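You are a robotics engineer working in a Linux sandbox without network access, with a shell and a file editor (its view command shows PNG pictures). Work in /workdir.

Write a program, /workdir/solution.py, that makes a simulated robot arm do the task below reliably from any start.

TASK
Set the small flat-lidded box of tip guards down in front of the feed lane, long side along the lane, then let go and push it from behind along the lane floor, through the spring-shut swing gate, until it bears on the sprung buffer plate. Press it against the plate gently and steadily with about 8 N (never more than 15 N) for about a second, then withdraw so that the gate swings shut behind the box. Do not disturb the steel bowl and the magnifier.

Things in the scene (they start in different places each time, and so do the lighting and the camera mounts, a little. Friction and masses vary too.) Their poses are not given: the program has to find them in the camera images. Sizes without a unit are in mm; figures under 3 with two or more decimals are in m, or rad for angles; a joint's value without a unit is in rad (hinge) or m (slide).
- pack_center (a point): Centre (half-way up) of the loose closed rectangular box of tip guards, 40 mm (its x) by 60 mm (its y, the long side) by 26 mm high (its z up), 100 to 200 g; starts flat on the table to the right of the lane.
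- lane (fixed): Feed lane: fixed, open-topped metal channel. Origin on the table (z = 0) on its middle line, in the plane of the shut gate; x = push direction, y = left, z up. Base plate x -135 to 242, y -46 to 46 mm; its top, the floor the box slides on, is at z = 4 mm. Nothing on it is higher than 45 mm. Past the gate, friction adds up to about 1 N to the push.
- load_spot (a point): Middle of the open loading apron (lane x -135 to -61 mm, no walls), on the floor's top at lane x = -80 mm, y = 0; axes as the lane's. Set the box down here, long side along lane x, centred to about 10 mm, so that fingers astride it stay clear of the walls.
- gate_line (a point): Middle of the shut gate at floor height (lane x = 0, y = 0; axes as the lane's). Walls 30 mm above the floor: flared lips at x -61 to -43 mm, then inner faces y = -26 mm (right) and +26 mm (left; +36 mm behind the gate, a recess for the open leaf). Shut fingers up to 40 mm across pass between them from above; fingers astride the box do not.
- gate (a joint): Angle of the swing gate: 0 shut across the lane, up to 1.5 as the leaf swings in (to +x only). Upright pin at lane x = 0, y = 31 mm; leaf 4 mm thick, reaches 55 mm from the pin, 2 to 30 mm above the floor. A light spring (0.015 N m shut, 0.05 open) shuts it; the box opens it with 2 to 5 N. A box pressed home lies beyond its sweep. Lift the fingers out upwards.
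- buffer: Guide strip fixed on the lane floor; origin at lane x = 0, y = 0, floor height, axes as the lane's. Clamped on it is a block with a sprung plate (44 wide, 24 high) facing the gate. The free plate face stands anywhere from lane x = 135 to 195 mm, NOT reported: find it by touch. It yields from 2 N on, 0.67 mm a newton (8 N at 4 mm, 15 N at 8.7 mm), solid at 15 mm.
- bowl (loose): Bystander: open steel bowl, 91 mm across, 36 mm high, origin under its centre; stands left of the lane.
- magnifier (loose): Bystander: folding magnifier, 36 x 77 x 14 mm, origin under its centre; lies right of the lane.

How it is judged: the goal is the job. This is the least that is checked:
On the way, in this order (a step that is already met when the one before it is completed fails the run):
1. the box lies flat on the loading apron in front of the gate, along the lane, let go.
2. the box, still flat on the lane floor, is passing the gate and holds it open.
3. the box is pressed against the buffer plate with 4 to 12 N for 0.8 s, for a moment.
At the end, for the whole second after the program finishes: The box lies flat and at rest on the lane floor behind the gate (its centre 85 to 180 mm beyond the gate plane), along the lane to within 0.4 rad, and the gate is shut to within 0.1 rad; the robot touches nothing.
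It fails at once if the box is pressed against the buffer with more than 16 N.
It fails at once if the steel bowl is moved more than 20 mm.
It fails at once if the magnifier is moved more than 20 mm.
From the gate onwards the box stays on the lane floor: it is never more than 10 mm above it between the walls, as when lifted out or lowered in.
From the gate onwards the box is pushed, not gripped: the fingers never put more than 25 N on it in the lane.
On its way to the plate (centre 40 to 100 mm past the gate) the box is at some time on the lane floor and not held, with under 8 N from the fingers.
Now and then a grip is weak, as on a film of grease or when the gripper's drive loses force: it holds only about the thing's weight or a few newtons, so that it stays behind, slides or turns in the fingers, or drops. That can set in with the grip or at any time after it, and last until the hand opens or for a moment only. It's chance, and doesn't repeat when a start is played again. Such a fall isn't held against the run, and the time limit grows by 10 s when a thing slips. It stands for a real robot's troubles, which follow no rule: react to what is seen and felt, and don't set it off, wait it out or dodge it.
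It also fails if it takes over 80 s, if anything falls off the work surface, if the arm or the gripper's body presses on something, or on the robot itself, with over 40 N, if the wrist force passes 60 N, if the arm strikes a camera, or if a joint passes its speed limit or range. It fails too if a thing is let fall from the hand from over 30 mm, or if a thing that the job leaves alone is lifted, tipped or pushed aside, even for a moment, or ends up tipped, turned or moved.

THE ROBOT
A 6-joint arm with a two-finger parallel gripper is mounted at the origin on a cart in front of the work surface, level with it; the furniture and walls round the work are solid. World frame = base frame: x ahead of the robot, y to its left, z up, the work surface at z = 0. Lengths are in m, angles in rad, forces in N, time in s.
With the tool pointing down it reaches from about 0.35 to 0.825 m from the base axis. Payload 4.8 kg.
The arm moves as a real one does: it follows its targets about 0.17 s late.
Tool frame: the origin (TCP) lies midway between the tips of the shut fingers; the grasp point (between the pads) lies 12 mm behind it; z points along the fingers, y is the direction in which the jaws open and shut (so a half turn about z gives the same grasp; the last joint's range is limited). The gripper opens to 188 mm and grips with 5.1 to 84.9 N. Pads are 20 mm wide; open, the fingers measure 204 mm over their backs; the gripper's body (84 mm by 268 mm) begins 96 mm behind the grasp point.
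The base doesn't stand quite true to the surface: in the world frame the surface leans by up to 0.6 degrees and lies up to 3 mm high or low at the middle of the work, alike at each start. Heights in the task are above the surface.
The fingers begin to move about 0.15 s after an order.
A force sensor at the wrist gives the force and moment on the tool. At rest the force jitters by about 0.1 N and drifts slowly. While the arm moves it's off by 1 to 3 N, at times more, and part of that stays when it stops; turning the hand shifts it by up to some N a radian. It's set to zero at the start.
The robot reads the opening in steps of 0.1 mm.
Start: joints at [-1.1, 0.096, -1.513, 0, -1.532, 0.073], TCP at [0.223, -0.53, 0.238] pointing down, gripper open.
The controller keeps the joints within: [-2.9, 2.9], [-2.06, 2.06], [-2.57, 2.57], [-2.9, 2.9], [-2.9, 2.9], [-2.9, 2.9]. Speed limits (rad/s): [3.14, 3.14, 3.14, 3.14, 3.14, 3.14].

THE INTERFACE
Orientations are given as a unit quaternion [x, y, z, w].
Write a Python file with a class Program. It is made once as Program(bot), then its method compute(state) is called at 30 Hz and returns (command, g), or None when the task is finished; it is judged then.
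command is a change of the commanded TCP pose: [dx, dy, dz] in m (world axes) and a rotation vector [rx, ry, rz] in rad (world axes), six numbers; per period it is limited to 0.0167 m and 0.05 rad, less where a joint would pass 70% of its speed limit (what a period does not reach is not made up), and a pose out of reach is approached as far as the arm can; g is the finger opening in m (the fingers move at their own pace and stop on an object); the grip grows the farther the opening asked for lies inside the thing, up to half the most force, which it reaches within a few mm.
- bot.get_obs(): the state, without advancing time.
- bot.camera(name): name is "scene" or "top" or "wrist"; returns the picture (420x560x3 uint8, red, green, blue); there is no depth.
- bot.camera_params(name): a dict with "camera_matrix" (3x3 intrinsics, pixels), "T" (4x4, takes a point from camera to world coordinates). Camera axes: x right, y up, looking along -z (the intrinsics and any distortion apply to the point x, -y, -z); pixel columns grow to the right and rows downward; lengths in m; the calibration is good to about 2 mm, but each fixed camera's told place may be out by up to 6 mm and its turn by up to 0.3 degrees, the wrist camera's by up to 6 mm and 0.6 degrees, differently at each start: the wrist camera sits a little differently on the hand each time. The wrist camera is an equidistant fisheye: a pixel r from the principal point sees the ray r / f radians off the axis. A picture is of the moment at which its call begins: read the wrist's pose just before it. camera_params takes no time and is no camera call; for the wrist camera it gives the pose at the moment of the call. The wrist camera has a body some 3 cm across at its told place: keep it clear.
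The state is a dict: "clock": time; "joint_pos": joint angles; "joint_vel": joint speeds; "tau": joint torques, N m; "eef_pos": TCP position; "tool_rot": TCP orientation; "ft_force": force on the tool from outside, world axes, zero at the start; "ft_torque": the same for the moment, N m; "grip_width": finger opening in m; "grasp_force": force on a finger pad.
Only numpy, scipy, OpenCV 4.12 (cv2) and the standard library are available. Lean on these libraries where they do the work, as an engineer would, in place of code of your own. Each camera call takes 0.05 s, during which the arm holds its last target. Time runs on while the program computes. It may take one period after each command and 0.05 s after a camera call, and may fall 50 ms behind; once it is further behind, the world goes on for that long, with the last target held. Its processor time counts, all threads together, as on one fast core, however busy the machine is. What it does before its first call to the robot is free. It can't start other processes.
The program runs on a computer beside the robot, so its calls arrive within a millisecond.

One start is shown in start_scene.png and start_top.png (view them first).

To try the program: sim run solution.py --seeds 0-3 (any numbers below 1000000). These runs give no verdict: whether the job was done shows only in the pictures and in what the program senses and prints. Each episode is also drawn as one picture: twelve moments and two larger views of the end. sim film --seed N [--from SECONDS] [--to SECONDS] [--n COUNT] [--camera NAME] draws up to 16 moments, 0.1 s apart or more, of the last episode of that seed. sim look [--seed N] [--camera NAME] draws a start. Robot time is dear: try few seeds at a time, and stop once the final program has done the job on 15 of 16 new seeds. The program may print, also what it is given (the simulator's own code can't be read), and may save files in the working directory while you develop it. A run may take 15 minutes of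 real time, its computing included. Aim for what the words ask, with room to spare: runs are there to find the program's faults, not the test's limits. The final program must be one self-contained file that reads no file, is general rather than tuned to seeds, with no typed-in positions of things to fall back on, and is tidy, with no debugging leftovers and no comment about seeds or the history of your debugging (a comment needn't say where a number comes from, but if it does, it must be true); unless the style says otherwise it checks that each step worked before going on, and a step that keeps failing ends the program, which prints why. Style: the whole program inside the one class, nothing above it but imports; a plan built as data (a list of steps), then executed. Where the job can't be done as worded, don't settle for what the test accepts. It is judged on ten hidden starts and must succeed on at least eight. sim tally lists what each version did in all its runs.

View /workdir/start_scene.png

View /workdir/start_top.png

```bash
cd /workdir; ls -la; sim --help; sim run --help; sim look --help; nproc; python3 -c "import cv2,scipy;print(cv2.__version__,scipy.__version__)"
```

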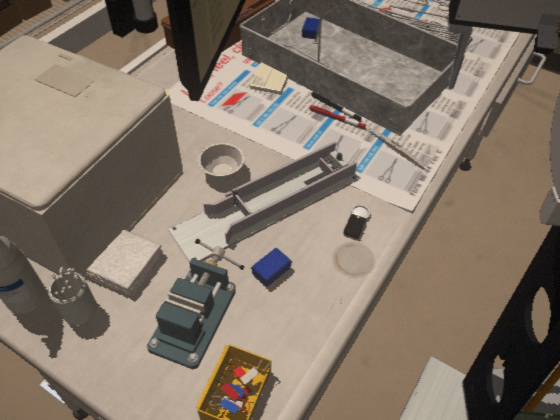

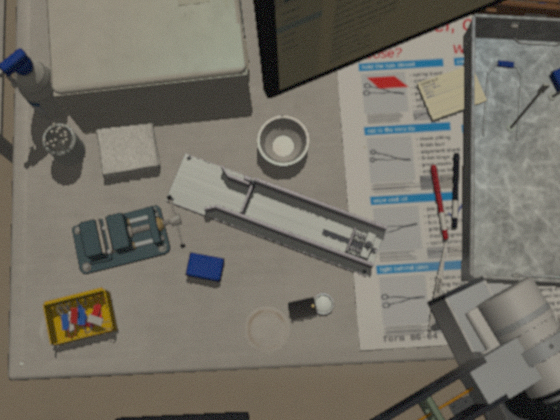

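```text
total 772
drwxr-xr-x  3 agent agent   4096 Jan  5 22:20 .
drwxr-xr-x 23 root  root    4096 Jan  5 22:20 ..
drwxr-xr-x  2 agent agent   4096 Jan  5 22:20 pics
-rw-r--r--  1 agent agent 384307 Jan  1  1970 start_scene.png
-rw-r--r--  1 agent agent 390557 Jan  1  1970 start_top.png
usage: sim [-h] {run,look,film,tally} ...

positional arguments:
  {run,look,film,tally}

options:
  -h, --help            show this help message and exit
usage: sim run [-h] [--seeds SEEDS] [--film] program

positional arguments:
  program

options:
  -h, --help     show this help message and exit
  --seeds SEEDS
  --film
usage: sim look [-h] [--seed SEED] [--camera CAMERA]

options:
  -h, --help       show this help message and exit
  --seed SEED
  --camera CAMERA
4
4.12.0 1.16.1
```

```bash
cd /workdir; for s in 0 1 2 3 4 5; do sim look --seed $s --camera top; done; sim look --seed 0 --camera wrist; sim look --seed 1; ls -la pics; sim tally
```

```text
picture: /workdir/pics/look_1.png
picture: /workdir/pics/look_2.png
picture: /workdir/pics/look_3.png
picture: /workdir/pics/look_4.png
picture: /workdir/pics/look_5.png
picture: /workdir/pics/look_6.png
picture: /workdir/pics/look_7.png
picture: /workdir/pics/look_8.png
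total 3016
drwxr-xr-x 2 agent agent   4096 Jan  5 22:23 .
drwxr-xr-x 3 agent agent   4096 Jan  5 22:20 ..
-rw-r--r-- 1 agent agent 386303 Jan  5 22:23 look_1.png
-rw-r--r-- 1 agent agent 388728 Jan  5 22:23 look_2.png
-rw-r--r-- 1 agent agent 390958 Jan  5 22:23 look_3.png
-rw-r--r-- 1 agent agent 391394 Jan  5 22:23 look_4.png
-rw-r--r-- 1 agent agent 390204 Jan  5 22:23 look_5.png
-rw-r--r-- 1 agent agent 393151 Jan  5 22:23 look_6.png
-rw-r--r-- 1 agent agent 339922 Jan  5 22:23 look_7.png
-rw-r--r-- 1 agent agent 386662 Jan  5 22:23 look_8.png
no runs yet
```

```bash
cd /workdir; python3 -c "
import cv2,numpy as np
I=[cv2.imread(f'pics/look_{i}.png') for i in range(1,9)]
I.append(I[0]*0)
cv2.imwrite('m.png',np.vstack([np.hstack(I[i:i+3]) for i in (0,3,6)]))"
```

View /workdir/m.png

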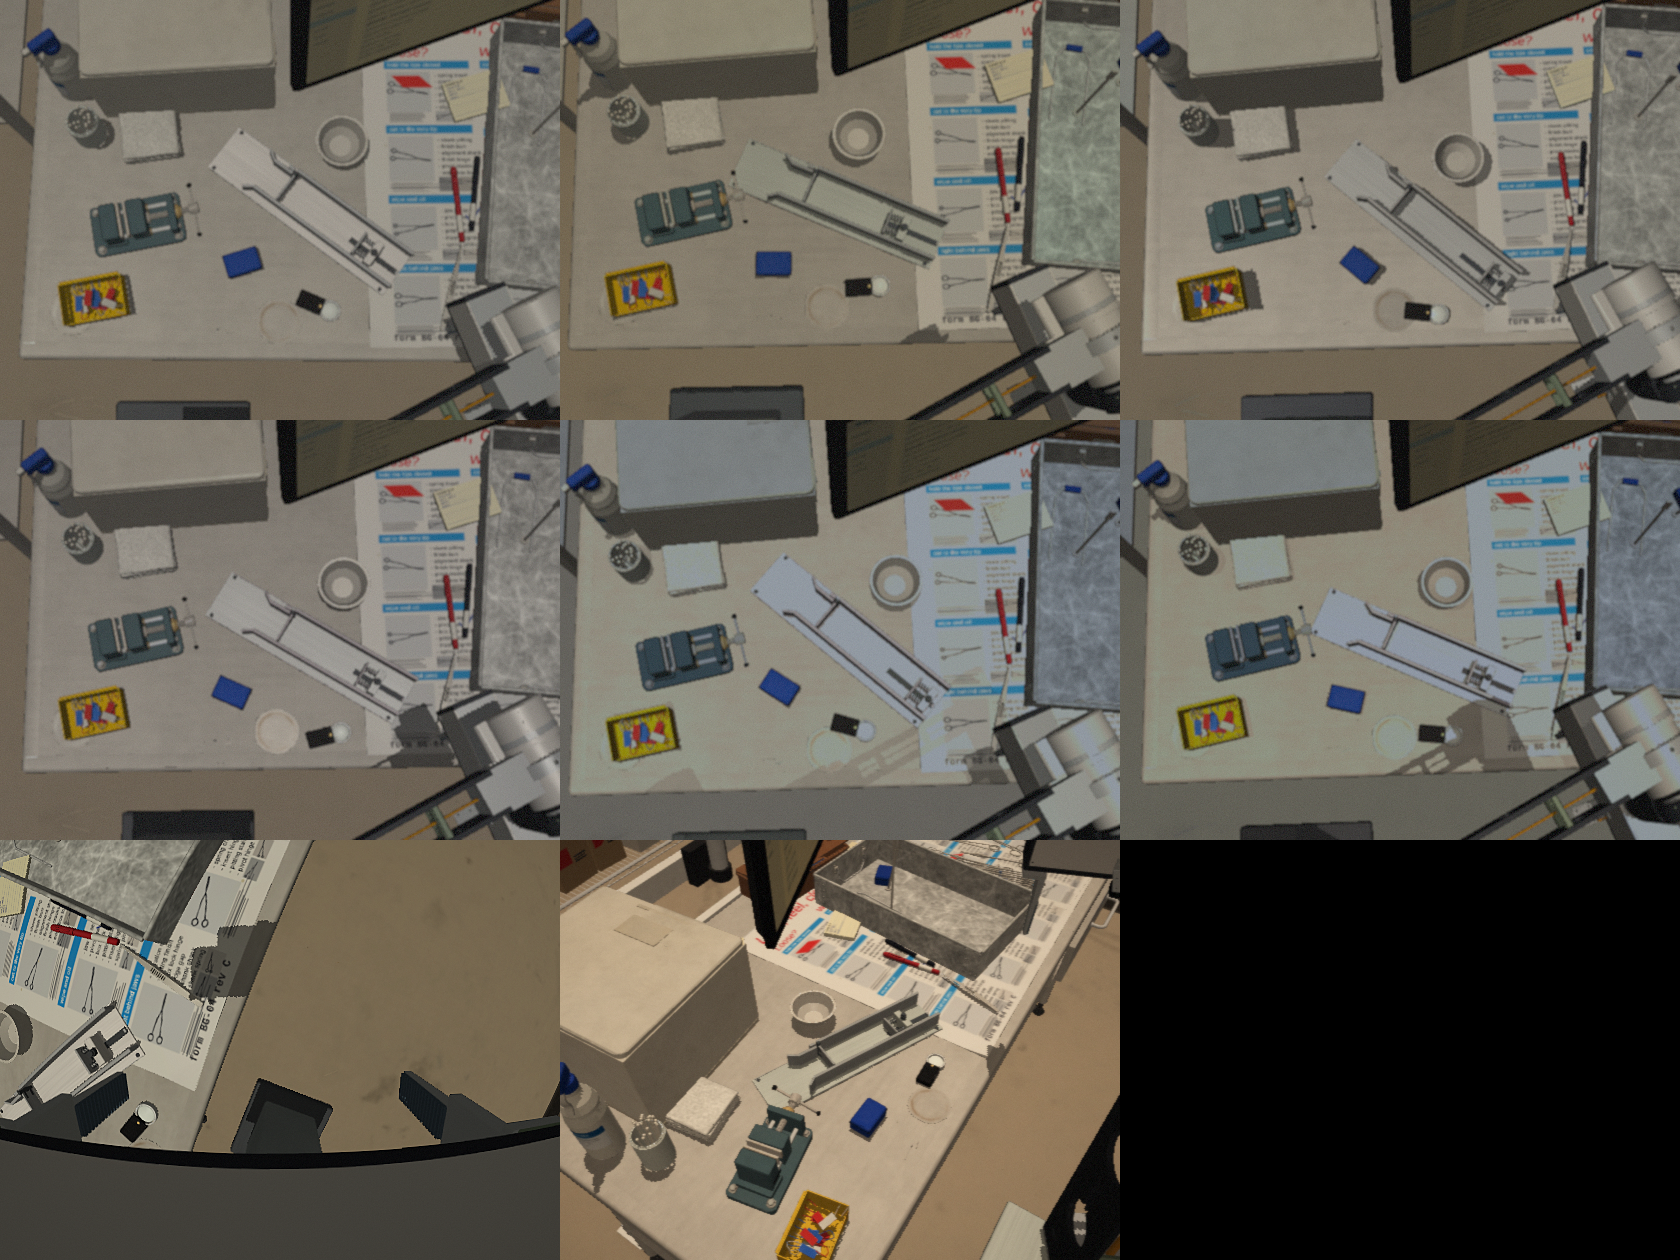

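```bash
cd /workdir; mkdir -p d; cat > probe0.py <<'E'
import numpy as np, pickle, os
class Program:
    def __init__(s,bot): s.bot=bot
    def compute(s,st):
        d={'st':st}
        for c in('scene','top','wrist'):
            d[c]=(s.bot.camera_params(c),s.bot.camera(c))
        k=int(abs(d['top'][0]['T'][0][3])*1e7)
        pickle.dump(d,open(f'/workdir/d/s_{k}.pkl','wb'))
        np.set_printoptions(precision=4,suppress=True)
        print(k,st)
        for c in('scene','top','wrist'): print(c,d[c][0])
E
sim run probe0.py --seeds 0-1; ls d
```

```text
seed 0: ran (1.45 s)
  peaks (forces smoothed over 0.04 s; joint_speed as a share of its limit): {'wrist_N': 2.12, 'joint_speed': 0.01}
  printed:
    2644240 {'clock': 0.0, 'joint_pos': array([-1.1005,  0.1009, -1.5194,  0.0045, -1.5286,  0.0732]), 'joint_vel': array([ 0.0015, -0.0089,  0.007 , -0.0034,  0.0035,  0.    ]), 'tau': array([  0.0104, -22.2673,  19.4315,  -1.229 ,  -0.2605,   0.0072]), 'eef_pos': array([ 0.2235, -0.5284,  0.2323]), 'tool_rot': array([ 0.8326, -0.5538, -0.0021, -0.0038]), 'ft_force': array([0., 0., 0.]), 'ft_torque': array([-0.0001, -0.0008,  0.0005]), 'grasp_force': 0.0, 'grip_width': 0.188136}
    scene {'camera_matrix': array([[535.6189,   0.    , 280.1615],
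           [  0.    , 535.6189, 208.5048],
           [  0.    ,   0.    ,   1.    ]]), 'T': array([[-0.8702,  0.3726, -0.3224,  0.1651],
           [-0.4924, -0.679 ,  0.5445,  0.2563],
           [-0.016 ,  0.6325,  0.7744,  0.7938],
           [ 0.    ,  0.    ,  0.    ,  1.    ]])}
    top {'camera_matrix': array([[778.253 ,   0.    , 276.2387],
           [  0.    , 778.253 , 216.0692],
           [  0.    ,   0.    ,   1.    ]]), 'T': array([[ 0.0026,  0.982 , -0.1889,  0.2644],
           [-1.    ,  0.0022, -0.002 , -0.2478],
           [-0.0015,  0.1889,  0.982 ,  1.3319],
           [ 0.    ,  0.    ,  0.    ,  1.    ]])}
    wrist {'camera_matrix': array([[325.1923,   0.    , 281.6579],
           [  0.    , 325.1923, 205.7861],
           [  0.    ,   0.    ,   1.    ]]), 'T': array([[-0.9225,  0.3775,  0.081 ,  0.2351],
           [-0.386 , -0.8992, -0.206 , -0.5972],
           [-0.0049, -0.2213,  0.9752,  0.432 ],
           [ 0.    ,  0.    ,  0.    ,  1.    ]])}
seed 1: ran (1.45 s)
  peaks (forces smoothed over 0.04 s; joint_speed as a share of its limit): {'wrist_N': 2.12, 'joint_speed': 0.01}
  printed:
    2641892 {'clock': 0.0, 'joint_pos': array([-1.1005,  0.1009, -1.5194,  0.0045, -1.5286,  0.0733]), 'joint_vel': array([ 0.    , -0.0079,  0.0073, -0.0026,  0.0076,  0.0019]), 'tau': array([  0.0143, -22.2906,  19.4403,  -1.2264,  -0.2408,   0.0166]), 'eef_pos': array([ 0.2235, -0.5283,  0.2323]), 'tool_rot': array([ 0.8326, -0.5538, -0.0021, -0.0038]), 'ft_force': array([0., 0., 0.]), 'ft_torque': array([0.0097, 0.0065, 0.0037]), 'grasp_force': 0.0, 'grip_width': 0.188136}
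    scene {'camera_matrix': array([[535.6189,   0.    , 280.1615],
           [  0.    , 535.6189, 208.5048],
           [  0.    ,   0.    ,   1.    ]]), 'T': array([[-0.8372,  0.4217, -0.3483,  0.1813],
           [-0.5469, -0.6504,  0.5271,  0.2747],
           [-0.0043,  0.6318,  0.7751,  0.7965],
           [ 0.    ,  0.    ,  0.    ,  1.    ]])}
    top {'camera_matrix': array([[778.253 ,   0.    , 276.2387],
           [  0.    , 778.253 , 216.0692],
           [  0.    ,   0.    ,   1.    ]]), 'T': array([[-0.019 ,  0.9861, -0.1648,  0.2642],
           [-0.9998, -0.0188,  0.0028, -0.2585],
           [-0.0004,  0.1648,  0.9863,  1.3274],
           [ 0.    ,  0.    ,  0.    ,  1.    ]])}
    wrist {'camera_matrix': array([[325.1923,   0.    , 281.6579],
           [  0.    , 325.1923, 205.7861],
           [  0.    ,   0.    ,   1.    ]]), 'T': array([[-0.9225,  0.3775,  0.081 ,  0.2351],
           [-0.386 , -0.8992, -0.206 , -0.5972],
           [-0.0049, -0.2213,  0.9752,  0.432 ],
           [ 0.    ,  0.    ,  0.    ,  1.    ]])}
2 run
s_2641892.pkl
s_2644240.pkl
```

```bash
cd /workdir; cat > u.py <<'E'
import numpy as np,cv2,pickle
from scipy.spatial.transform import Rotation as R
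np.set_printoptions(precision=4,suppress=True,linewidth=150)
def proj(p,P,fish=False):
    T=np.array(p['T']);K=np.array(p['camera_matrix'])
    c=(P-T[:3,3])@T[:3,:3]*[1,-1,-1]
    if fish:
        r=np.hypot(c[...,0],c[...,1])+1e-12; s=np.arctan2(r,c[...,2])/r
    else: s=1/c[...,2]
    return c[...,:2]*s[...,None]*K[0,0]+K[:2,2]
def ray(p,uv,fish=False):
    T=np.array(p['T']);K=np.array(p['camera_matrix'])
    n=(np.array(uv)-K[:2,2])/K[0,0]
    if fish:
        r=np.linalg.norm(n); n=n*np.tan(r)/r
    d=T[:3,:3]@[n[0],-n[1],-1]
    return T[:3,3],d/np.linalg.norm(d)
def tri(rs):
    A=sum(np.eye(3)-np.outer(d,d) for o,d in rs);b=sum((np.eye(3)-np.outer(d,d))@o for o,d in rs)
    return np.linalg.solve(A,b)
E
python3 -c "
from u import *
d=pickle.load(open('d/s_2641892.pkl','rb'))
st=d['st'];Rt=R.from_quat(st['tool_rot']).as_matrix();print(Rt)
T=d['wrist'][0]['T'];print(Rt.T@(T[:3,3]-st['eef_pos']));print(Rt.T@T[:3,:3])
p,im=d['top']
xs=np.arange(.9,.2,-.0007);ys=np.arange(.25,-.7,-.0007)
X,Y=np.meshgrid(xs,ys,indexing='ij')
uv=proj(p,np.dstack([X,Y,0*X])).astype('f4')
o=cv2.remap(im[...,::-1].copy(),uv,None,cv2.INTER_CUBIC)
for x in np.arange(.3,.9,.1):
  for y in np.arange(-.6,.25,.1):
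    q=(int((.25-y)/.0007),int((.9-x)/.0007));cv2.circle(o,q,2,(0,0,255),-1);cv2.putText(o,'%.1f,%.1f'%(x,y),q,0,.4,(0,255,255))
cv2.imwrite('m.png',o)
for n,a,b in [('monitor corner',(277,72),(213,107)),('bigbox corner',(256,78),(181,110)),('bigbox c2',(57,92),(58,218)),('vice handle',(175,166),(214,245)),('vice h2',(184,222),(258,272)),('vice top',(122,207),(226,290))]:
  print(n,tri([ray(d['top'][0],a),ray(d['scene'][0],b)]))
cv2.imwrite('m2.png',cv2.resize(d['scene'][1][...,::-1],None,fx=2.5,fy=2.5,interpolation=cv2.INTER_CUBIC))
"
```

View /workdir/m.png

View /workdir/m2.png

```text
[[ 0.3865 -0.9223  0.0007]
 [-0.9222 -0.3865  0.0086]
 [-0.0077 -0.0039 -1.    ]]
[ 0.0665  0.0151 -0.2003]
[[-0.0005  0.9769  0.2138]
 [ 1.      0.0003  0.0011]
 [ 0.001   0.2138 -0.9769]]
monitor corner [ 0.6784 -0.2673  0.1863]
bigbox corner [ 0.684  -0.2243  0.201 ]
bigbox c2 [0.6476 0.0644 0.2444]
vice handle [ 0.561  -0.0961  0.0655]
vice h2 [ 0.4748 -0.1064  0.04  ]
vice top [ 0.4808 -0.0191  0.106 ]
```

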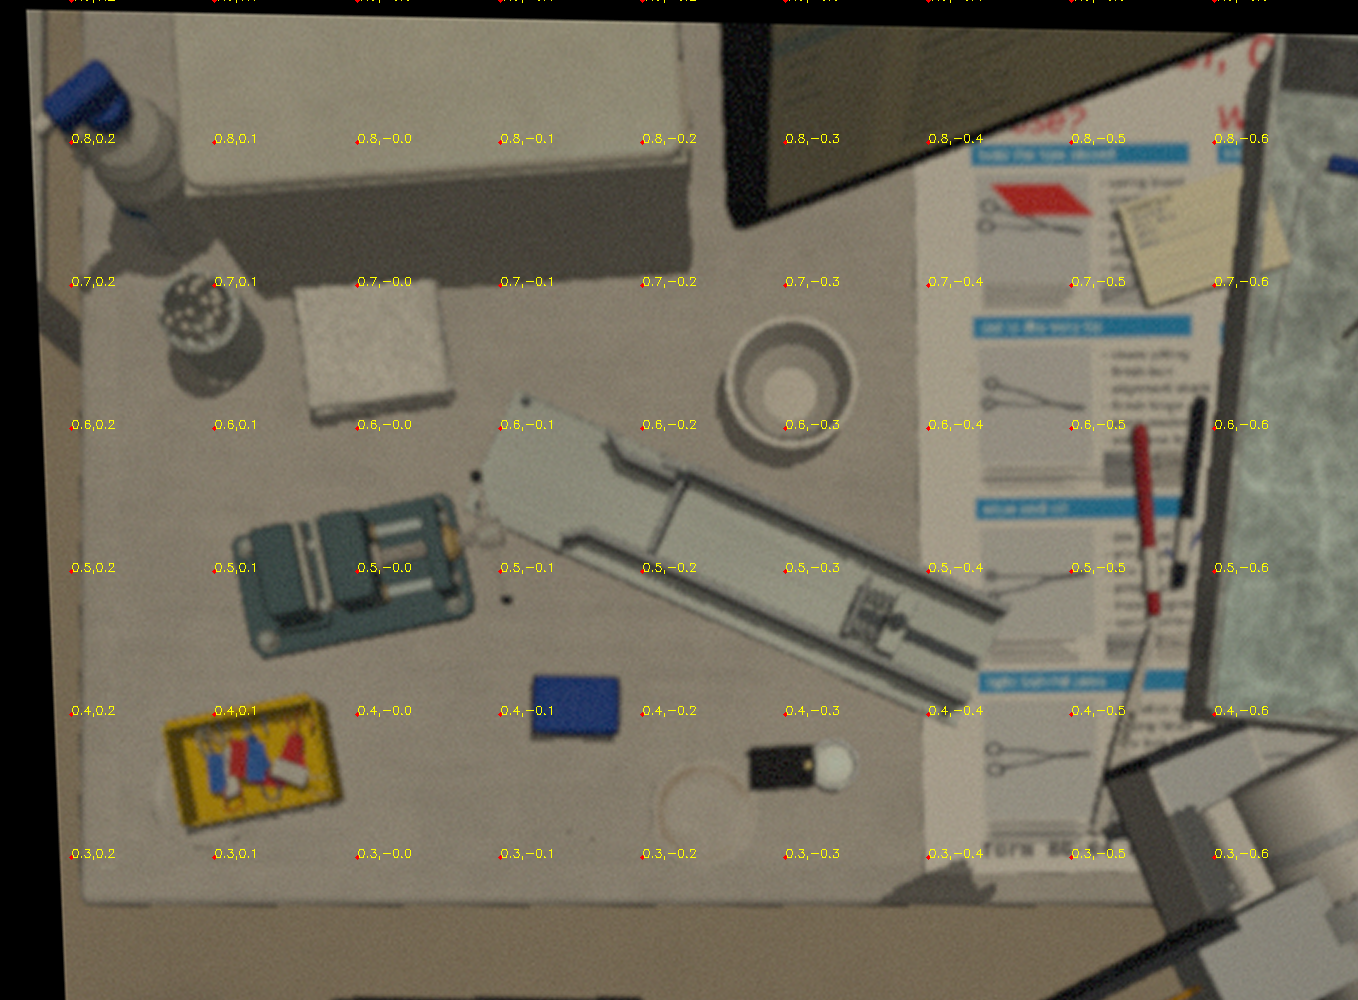

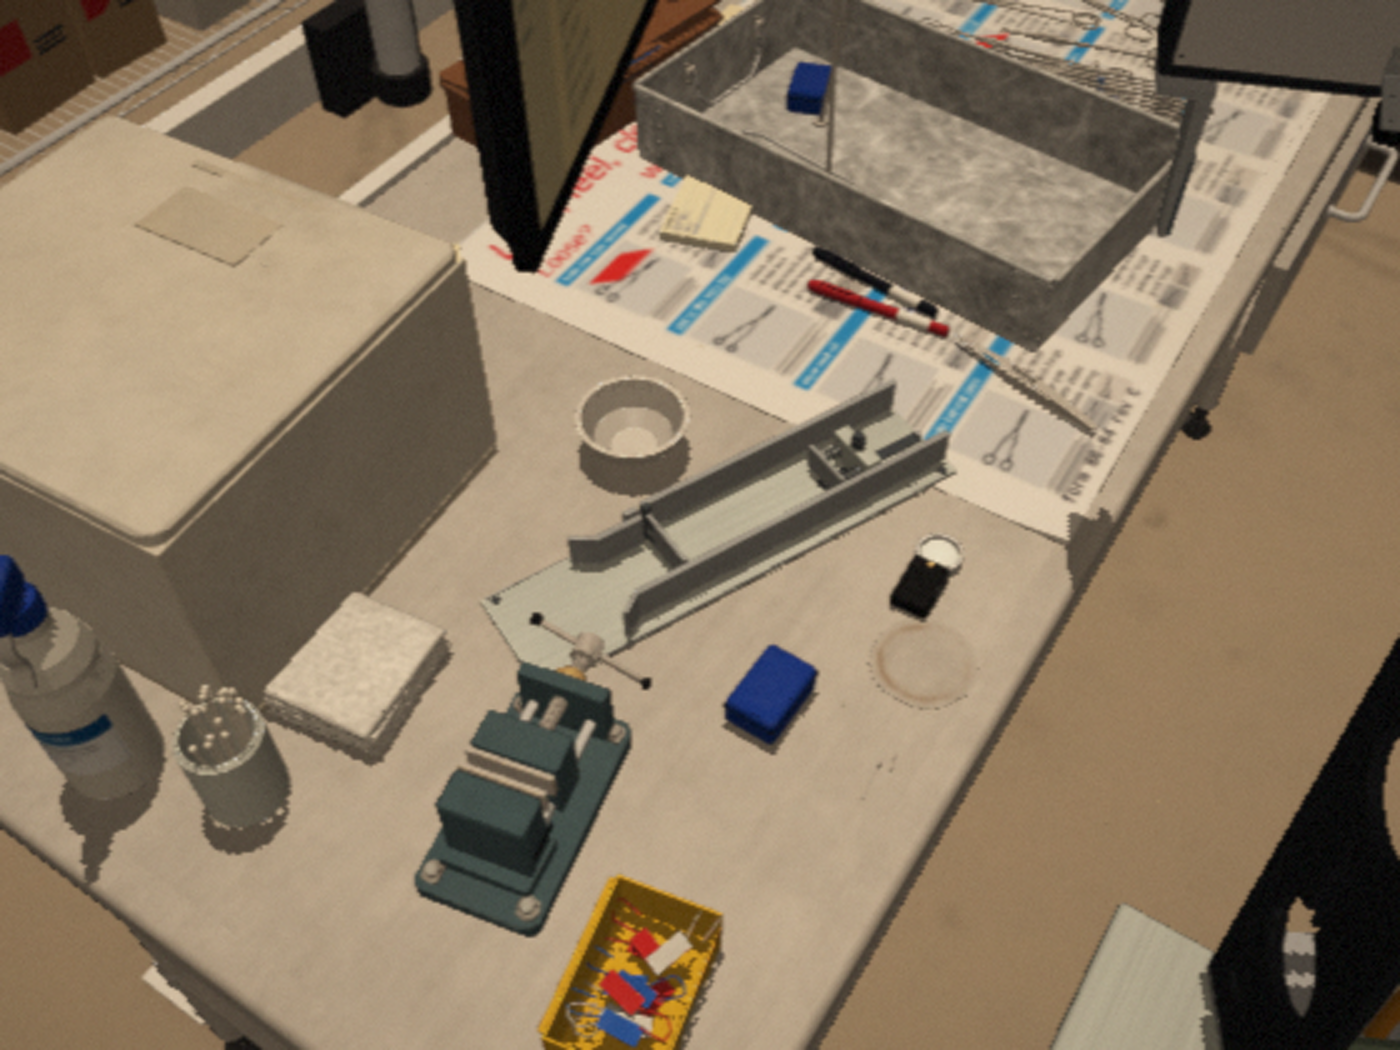

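```bash
cd /workdir; cat > probe1.py <<'E'
import numpy as np, pickle
from scipy.spatial.transform import Rotation as R
class Program:
    def __init__(s,bot): s.bot=bot; s.gen=None; s.g=.188; s.out=[]
    def go(s,p,yaw):
        r=R.from_euler('z',yaw,degrees=True)*R.from_euler('x',np.pi)
        dp=np.array(p)-s.p; dr=(r*s.r.inv()).as_rotvec()
        n=int(30*max(np.linalg.norm(dp)/.2,np.linalg.norm(dr)/.8,.5))
        u=np.linspace(0,1,n+1);u=np.diff(u*u*(3-2*u))
        for k in u: yield np.r_[dp,dr]*k,s.g
        s.p=np.array(p);s.r=r
        for k in range(15): yield np.zeros(6),s.g
        st=s.bot.get_obs();d={'st':st}
        for c in('wrist','scene','top'): d[c]=(s.bot.camera_params(c),s.bot.camera(c))
        s.out.append(d)
        print(st['clock'],st['eef_pos']-s.p,(R.from_quat(st['tool_rot'])*r.inv()).as_rotvec(),st['ft_force'],st['joint_pos'],st['grip_width'])
    def run(s,st):
        np.set_printoptions(precision=4,suppress=True,linewidth=200)
        s.p=st['eef_pos'];s.r=R.from_quat(st['tool_rot'])
        s.g=.09
        yield from s.go([.42,-.17,.2],0)
        yield from s.go([.42,-.17,.07],0)
        s.g=0
        yield from s.go([.52,-.22,.09],-30)
        yield from s.go([.47,-.30,.09],-30)
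        yield from s.go([.42,-.25,.09],-120)
        pickle.dump(s.out,open('/workdir/d/p1.pkl','wb'))
    def compute(s,st):
        s.gen=s.gen or s.run(st)
        return next(s.gen,None)
E
sim run probe1.py --seeds 2; python3 -c "
from u import *
o=pickle.load(open('d/p1.pkl','rb'))
cv2.imwrite('m.png',np.vstack([np.hstack([d[c][1][...,::-1] for c in ('wrist','scene','top')]) for d in o[1:]]))
cv2.imwrite('m2.png',cv2.resize(o[2]['wrist'][1][...,::-1],None,fx=3,fy=3,interpolation=cv2.INTER_CUBIC))"
```

View /workdir/m.png

View /workdir/m2.png

```text
seed 2: ran (10.28 s)
  peaks (forces smoothed over 0.04 s; joint_speed as a share of its limit): {'wrist_N': 4.56, 'joint_speed': 0.4}
  printed:
    2.5333 [-0.0012 -0.0014  0.0057] [-0.0037 -0.0066  0.0014] [-0.1437  0.2583 -1.4317] [-0.2945 -0.2272 -1.8829 -0.0017 -1.4785 -0.2957] 0.08996
    3.8167 [-0.0005 -0.0016  0.0067] [-0.0041 -0.008   0.0018] [-0.0408  0.1064 -1.0239] [-0.2945 -0.1496 -2.0626 -0.0017 -1.2197 -0.2957] 0.08996
    5.1 [-0.0009 -0.0016  0.0056] [-0.0072 -0.005   0.0007] [ 0.3581 -0.0236 -1.8188] [-0.3257  0.1261 -1.7526 -0.0055 -1.2558  0.1989] 0.000416
    6.25 [-0.0012 -0.0022  0.0062] [-0.0073 -0.0032  0.0019] [ 0.1821  0.109  -1.4896] [-0.4942  0.1094 -1.7695 -0.0051 -1.2564  0.0291] 0.000416
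    8.8333 [-0.0005 -0.0017  0.0062] [-0.0043  0.0062 -0.0004] [ 0.108  -0.5575 -1.5014] [-0.4498 -0.058  -1.9403 -0.0069 -1.2631  1.6471] 0.000416
seed 2 drawn, picture: /workdir/pics/film_3_2.png
1 run
```

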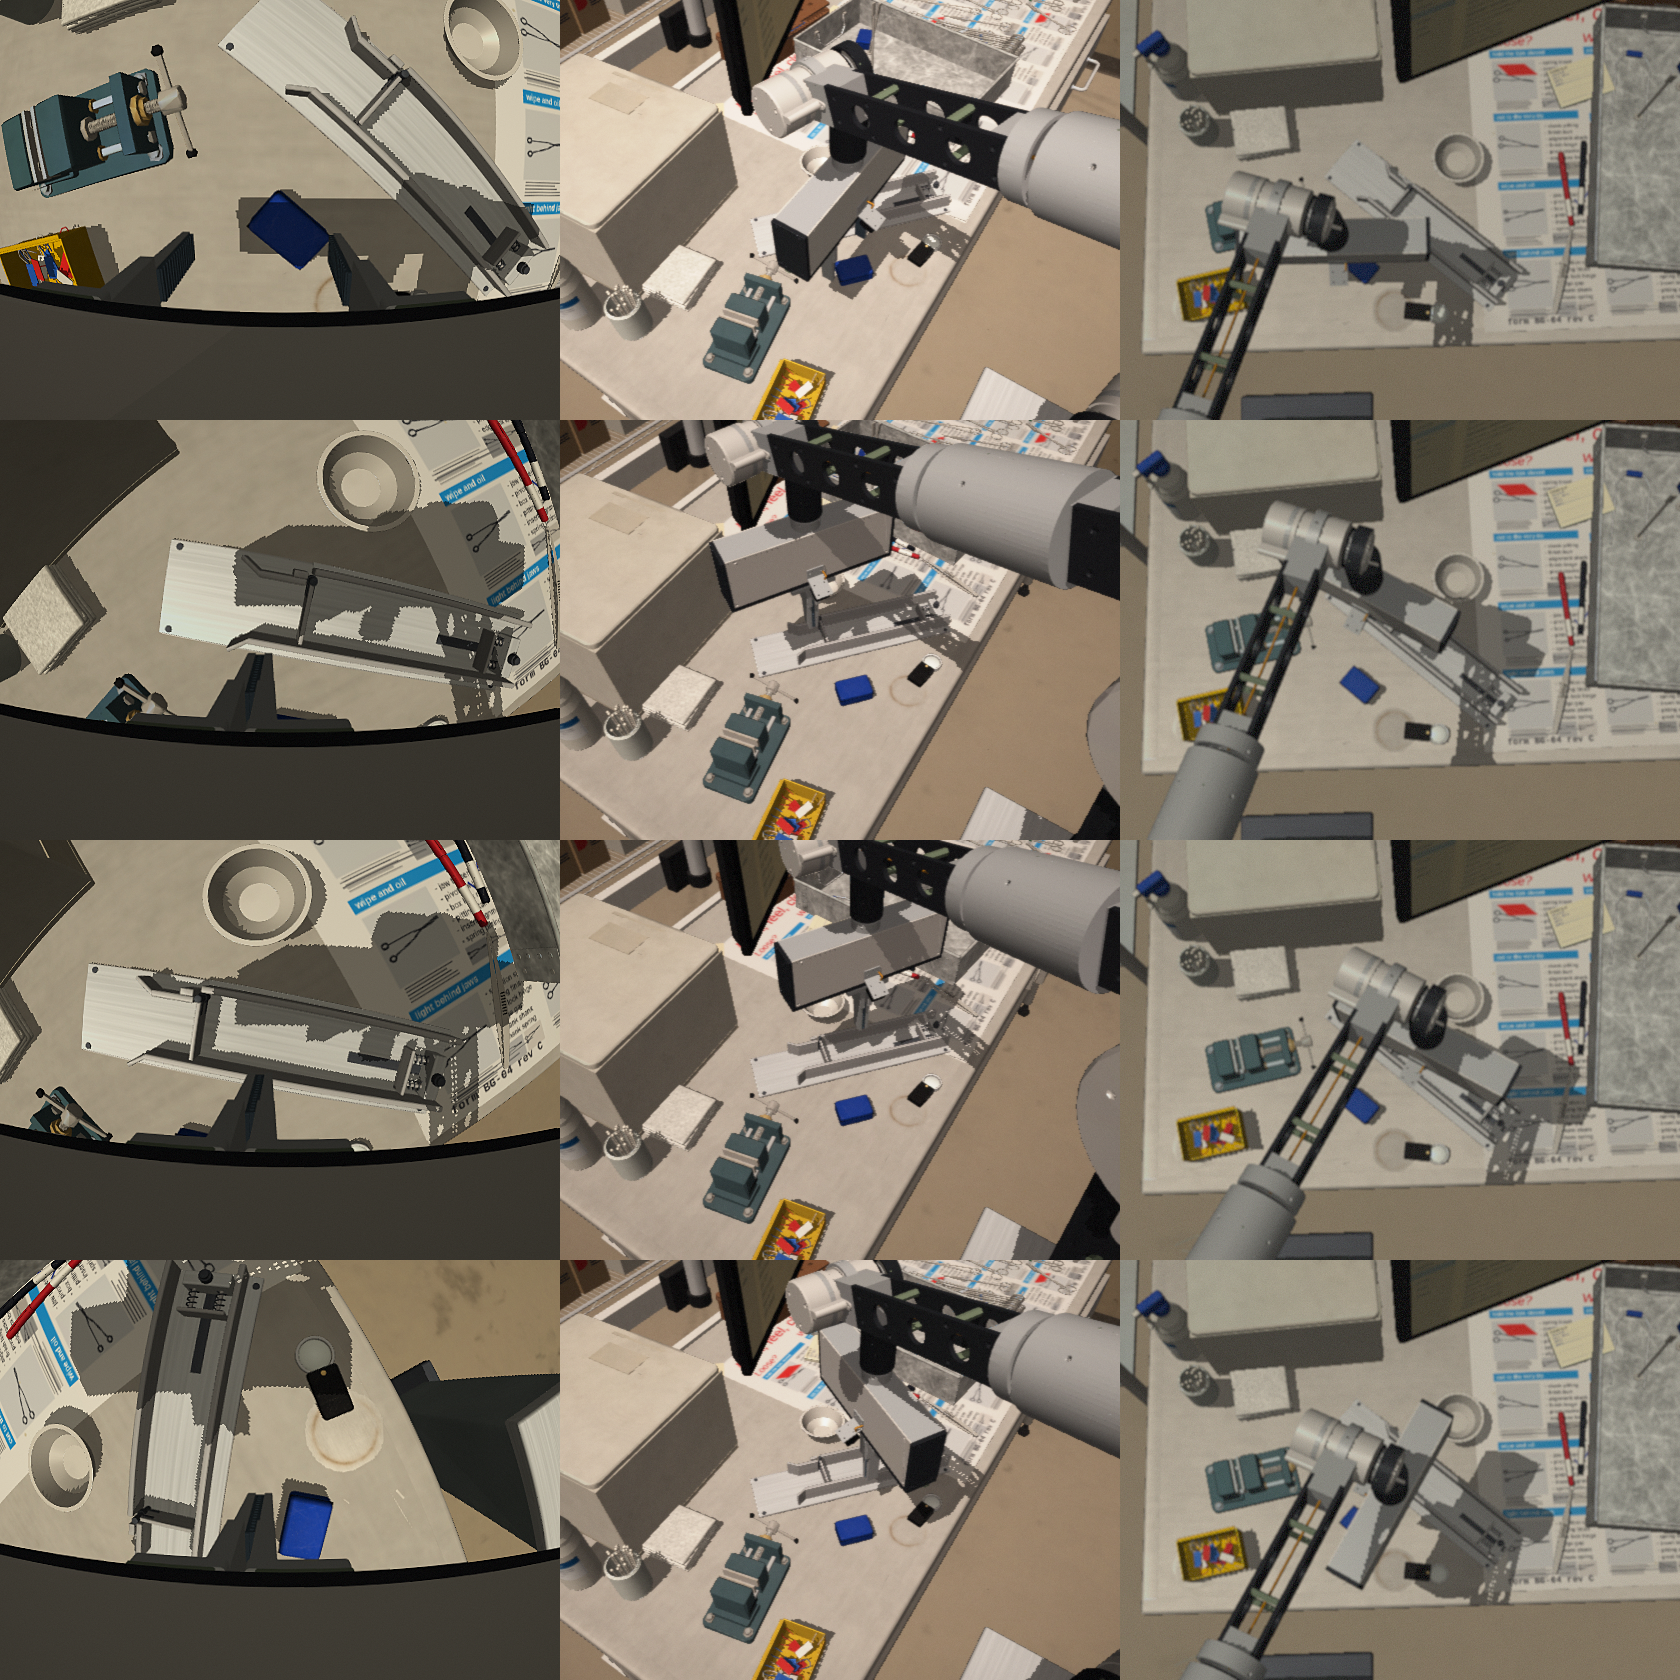

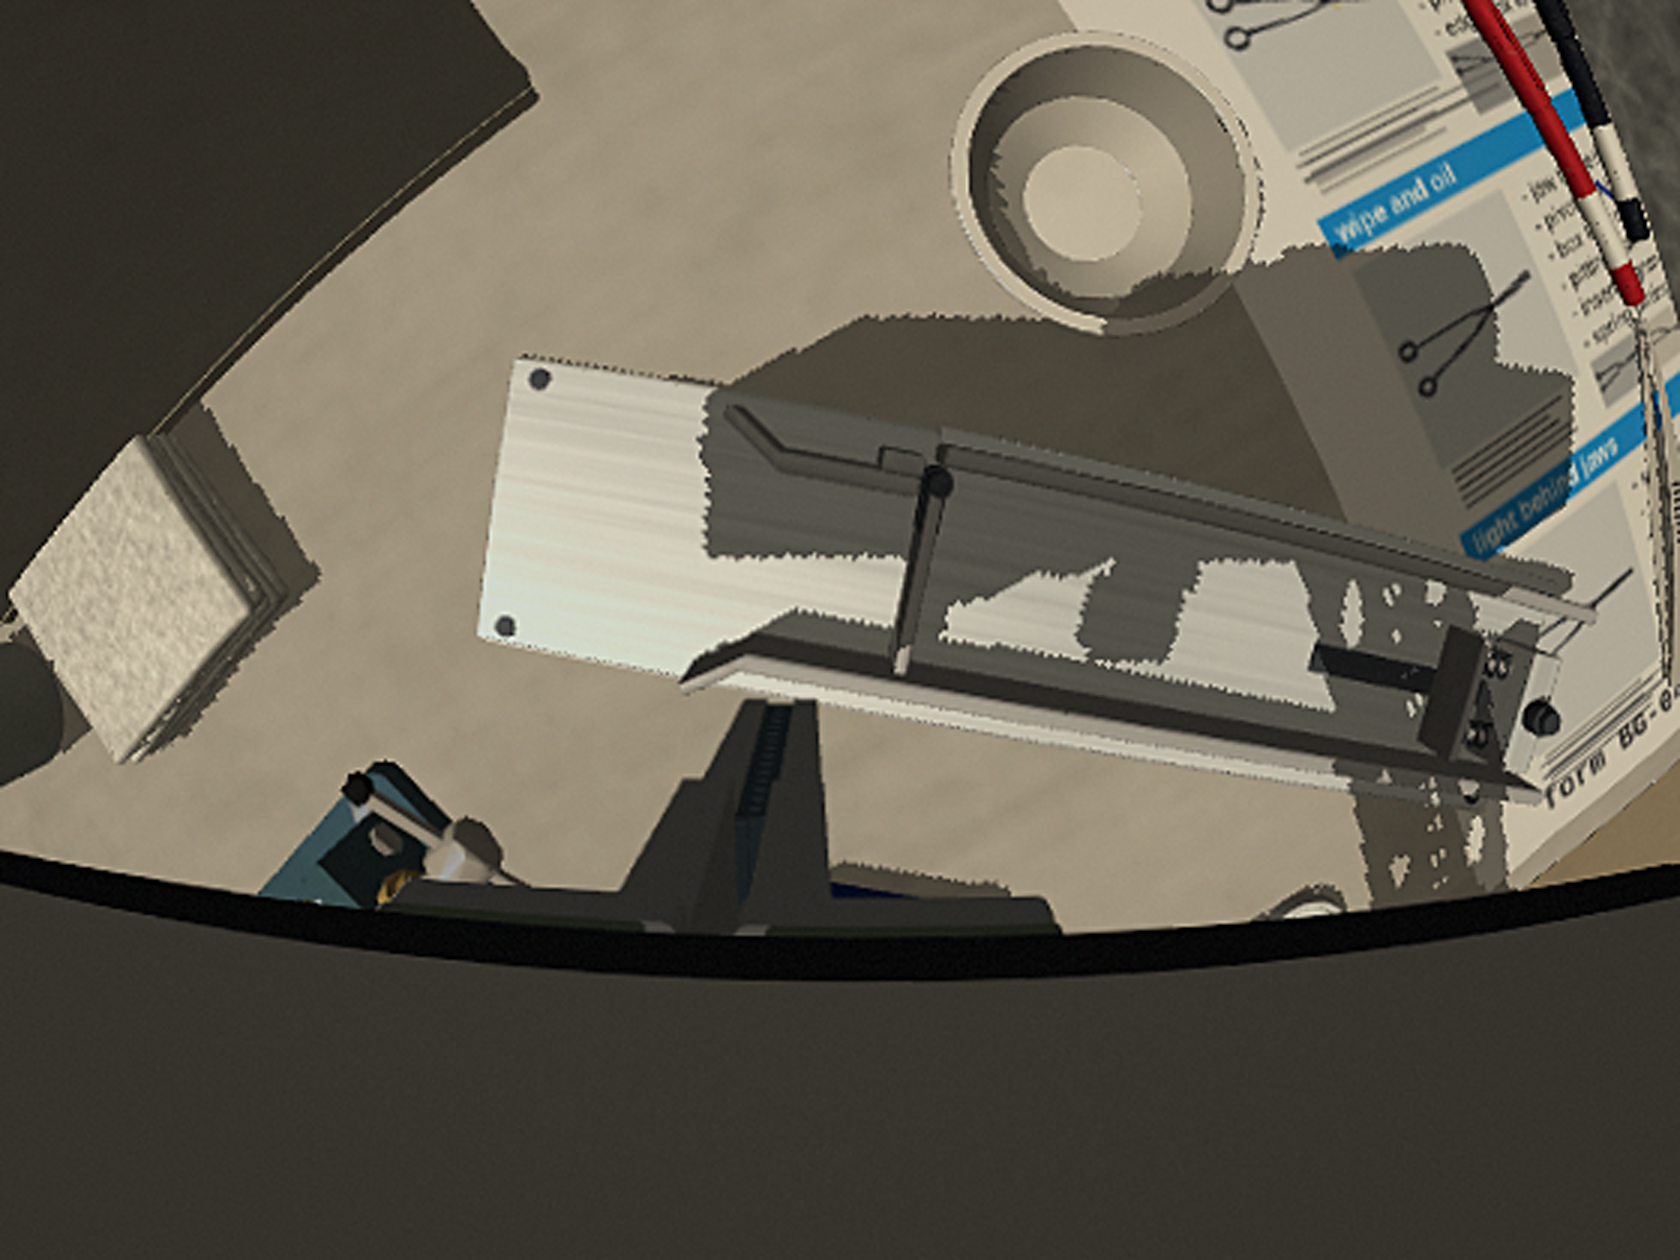

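```bash
cd /workdir; ls . d; python3 -c "
from u import *
o=pickle.load(open('d/p1.pkl','rb'))
W=lambda i,uv:ray(o[i]['wrist'][0],uv,True)
S=lambda uv:ray(o[0]['scene'][0],uv); Tp=lambda uv:ray(o[0]['top'][0],uv)
def hit(r,z): return r[0]+r[1]*(z-r[0][2])/r[1][2]
print('screwL',tri([W(1,(230,45.5)),W(2,(179.5,126)),W(3,(94.5,129.5))]),hit(Tp((238,147)),.005))
print('screwR',tri([W(2,(168,208.5)),W(3,(89,202))]),hit(Tp((211,178)),.005),hit(W(1,(230,45.5)),.005))
print('screwL',tri([W(2,(179.5,126)),W(3,(94.5,129.5))]))
print('pin',tri([W(1,(405,72)),W(2,(312,160.5)),W(3,(204,157)),W(4,(137,253))]))
print('cab',hit(W(2,(179,31)),0),hit(W(3,(94,42)),0),hit(W(2,(55,143)),0),hit(S((177,186)),0))
print('cabtop',tri([Tp((261,66)),S((164,107))]))
print('viceknob',tri([W(1,(157,50)),W(2,(119,263)),W(3,(44,253))]))
print('mon',tri([Tp((283,80)),S((189,114))]))
for i in (1,2):
  st=o[i]['st'];Rt=R.from_quat(st['tool_rot']).as_matrix();w=st['grip_width']/2
  print(proj(o[i]['wrist'][0],st['eef_pos']+np.array([[0,w,0],[.01,w,0],[.01,-w,0],[-.01,w,0]])@Rt.T,True))
ims=[cv2.resize(np.clip(o[i]['wrist'][1][200:330,140:400,::-1]*2.,0,255).astype('u1'),None,fx=5,fy=5,interpolation=cv2.INTER_CUBIC) for i in (0,2)]
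cv2.imwrite('m.png',np.vstack(ims))
"
```

View /workdir/m.png

View /workdir/pics/film_3_2.png

```text
.:
d
m.png
m2.png
pics
probe0.py
probe1.py
start_scene.png
start_top.png
u.py

d:
p1.pkl
s_2641892.pkl
s_2644240.pkl
screwL [ 0.6406 -0.1398 -0.1168] [ 0.6321 -0.192   0.005 ]
screwR [ 0.5681 -0.1377 -0.005 ] [ 0.5765 -0.1427  0.005 ] [ 0.5659 -0.1428  0.005 ]
screwL [ 0.6273 -0.1913 -0.0002]
pin [ 0.5394 -0.2821  0.0335]
cab [ 0.7099 -0.2364  0.    ] [ 0.71   -0.2349  0.    ] [ 0.6968 -0.0583  0.    ] [ 0.7126 -0.2338  0.    ]
cabtop [ 0.7081 -0.2411  0.1995]
viceknob [ 0.5504 -0.0967  0.0567]
mon [ 0.6926 -0.277   0.1662]
[[327.6588 239.6871]
 [328.2302 224.9786]
 [190.7208 224.6342]
 [327.0421 253.9716]]
[[259.0679 239.8669]
 [258.7732 225.0882]
 [258.1278 225.0865]
 [259.3847 254.215 ]]
```

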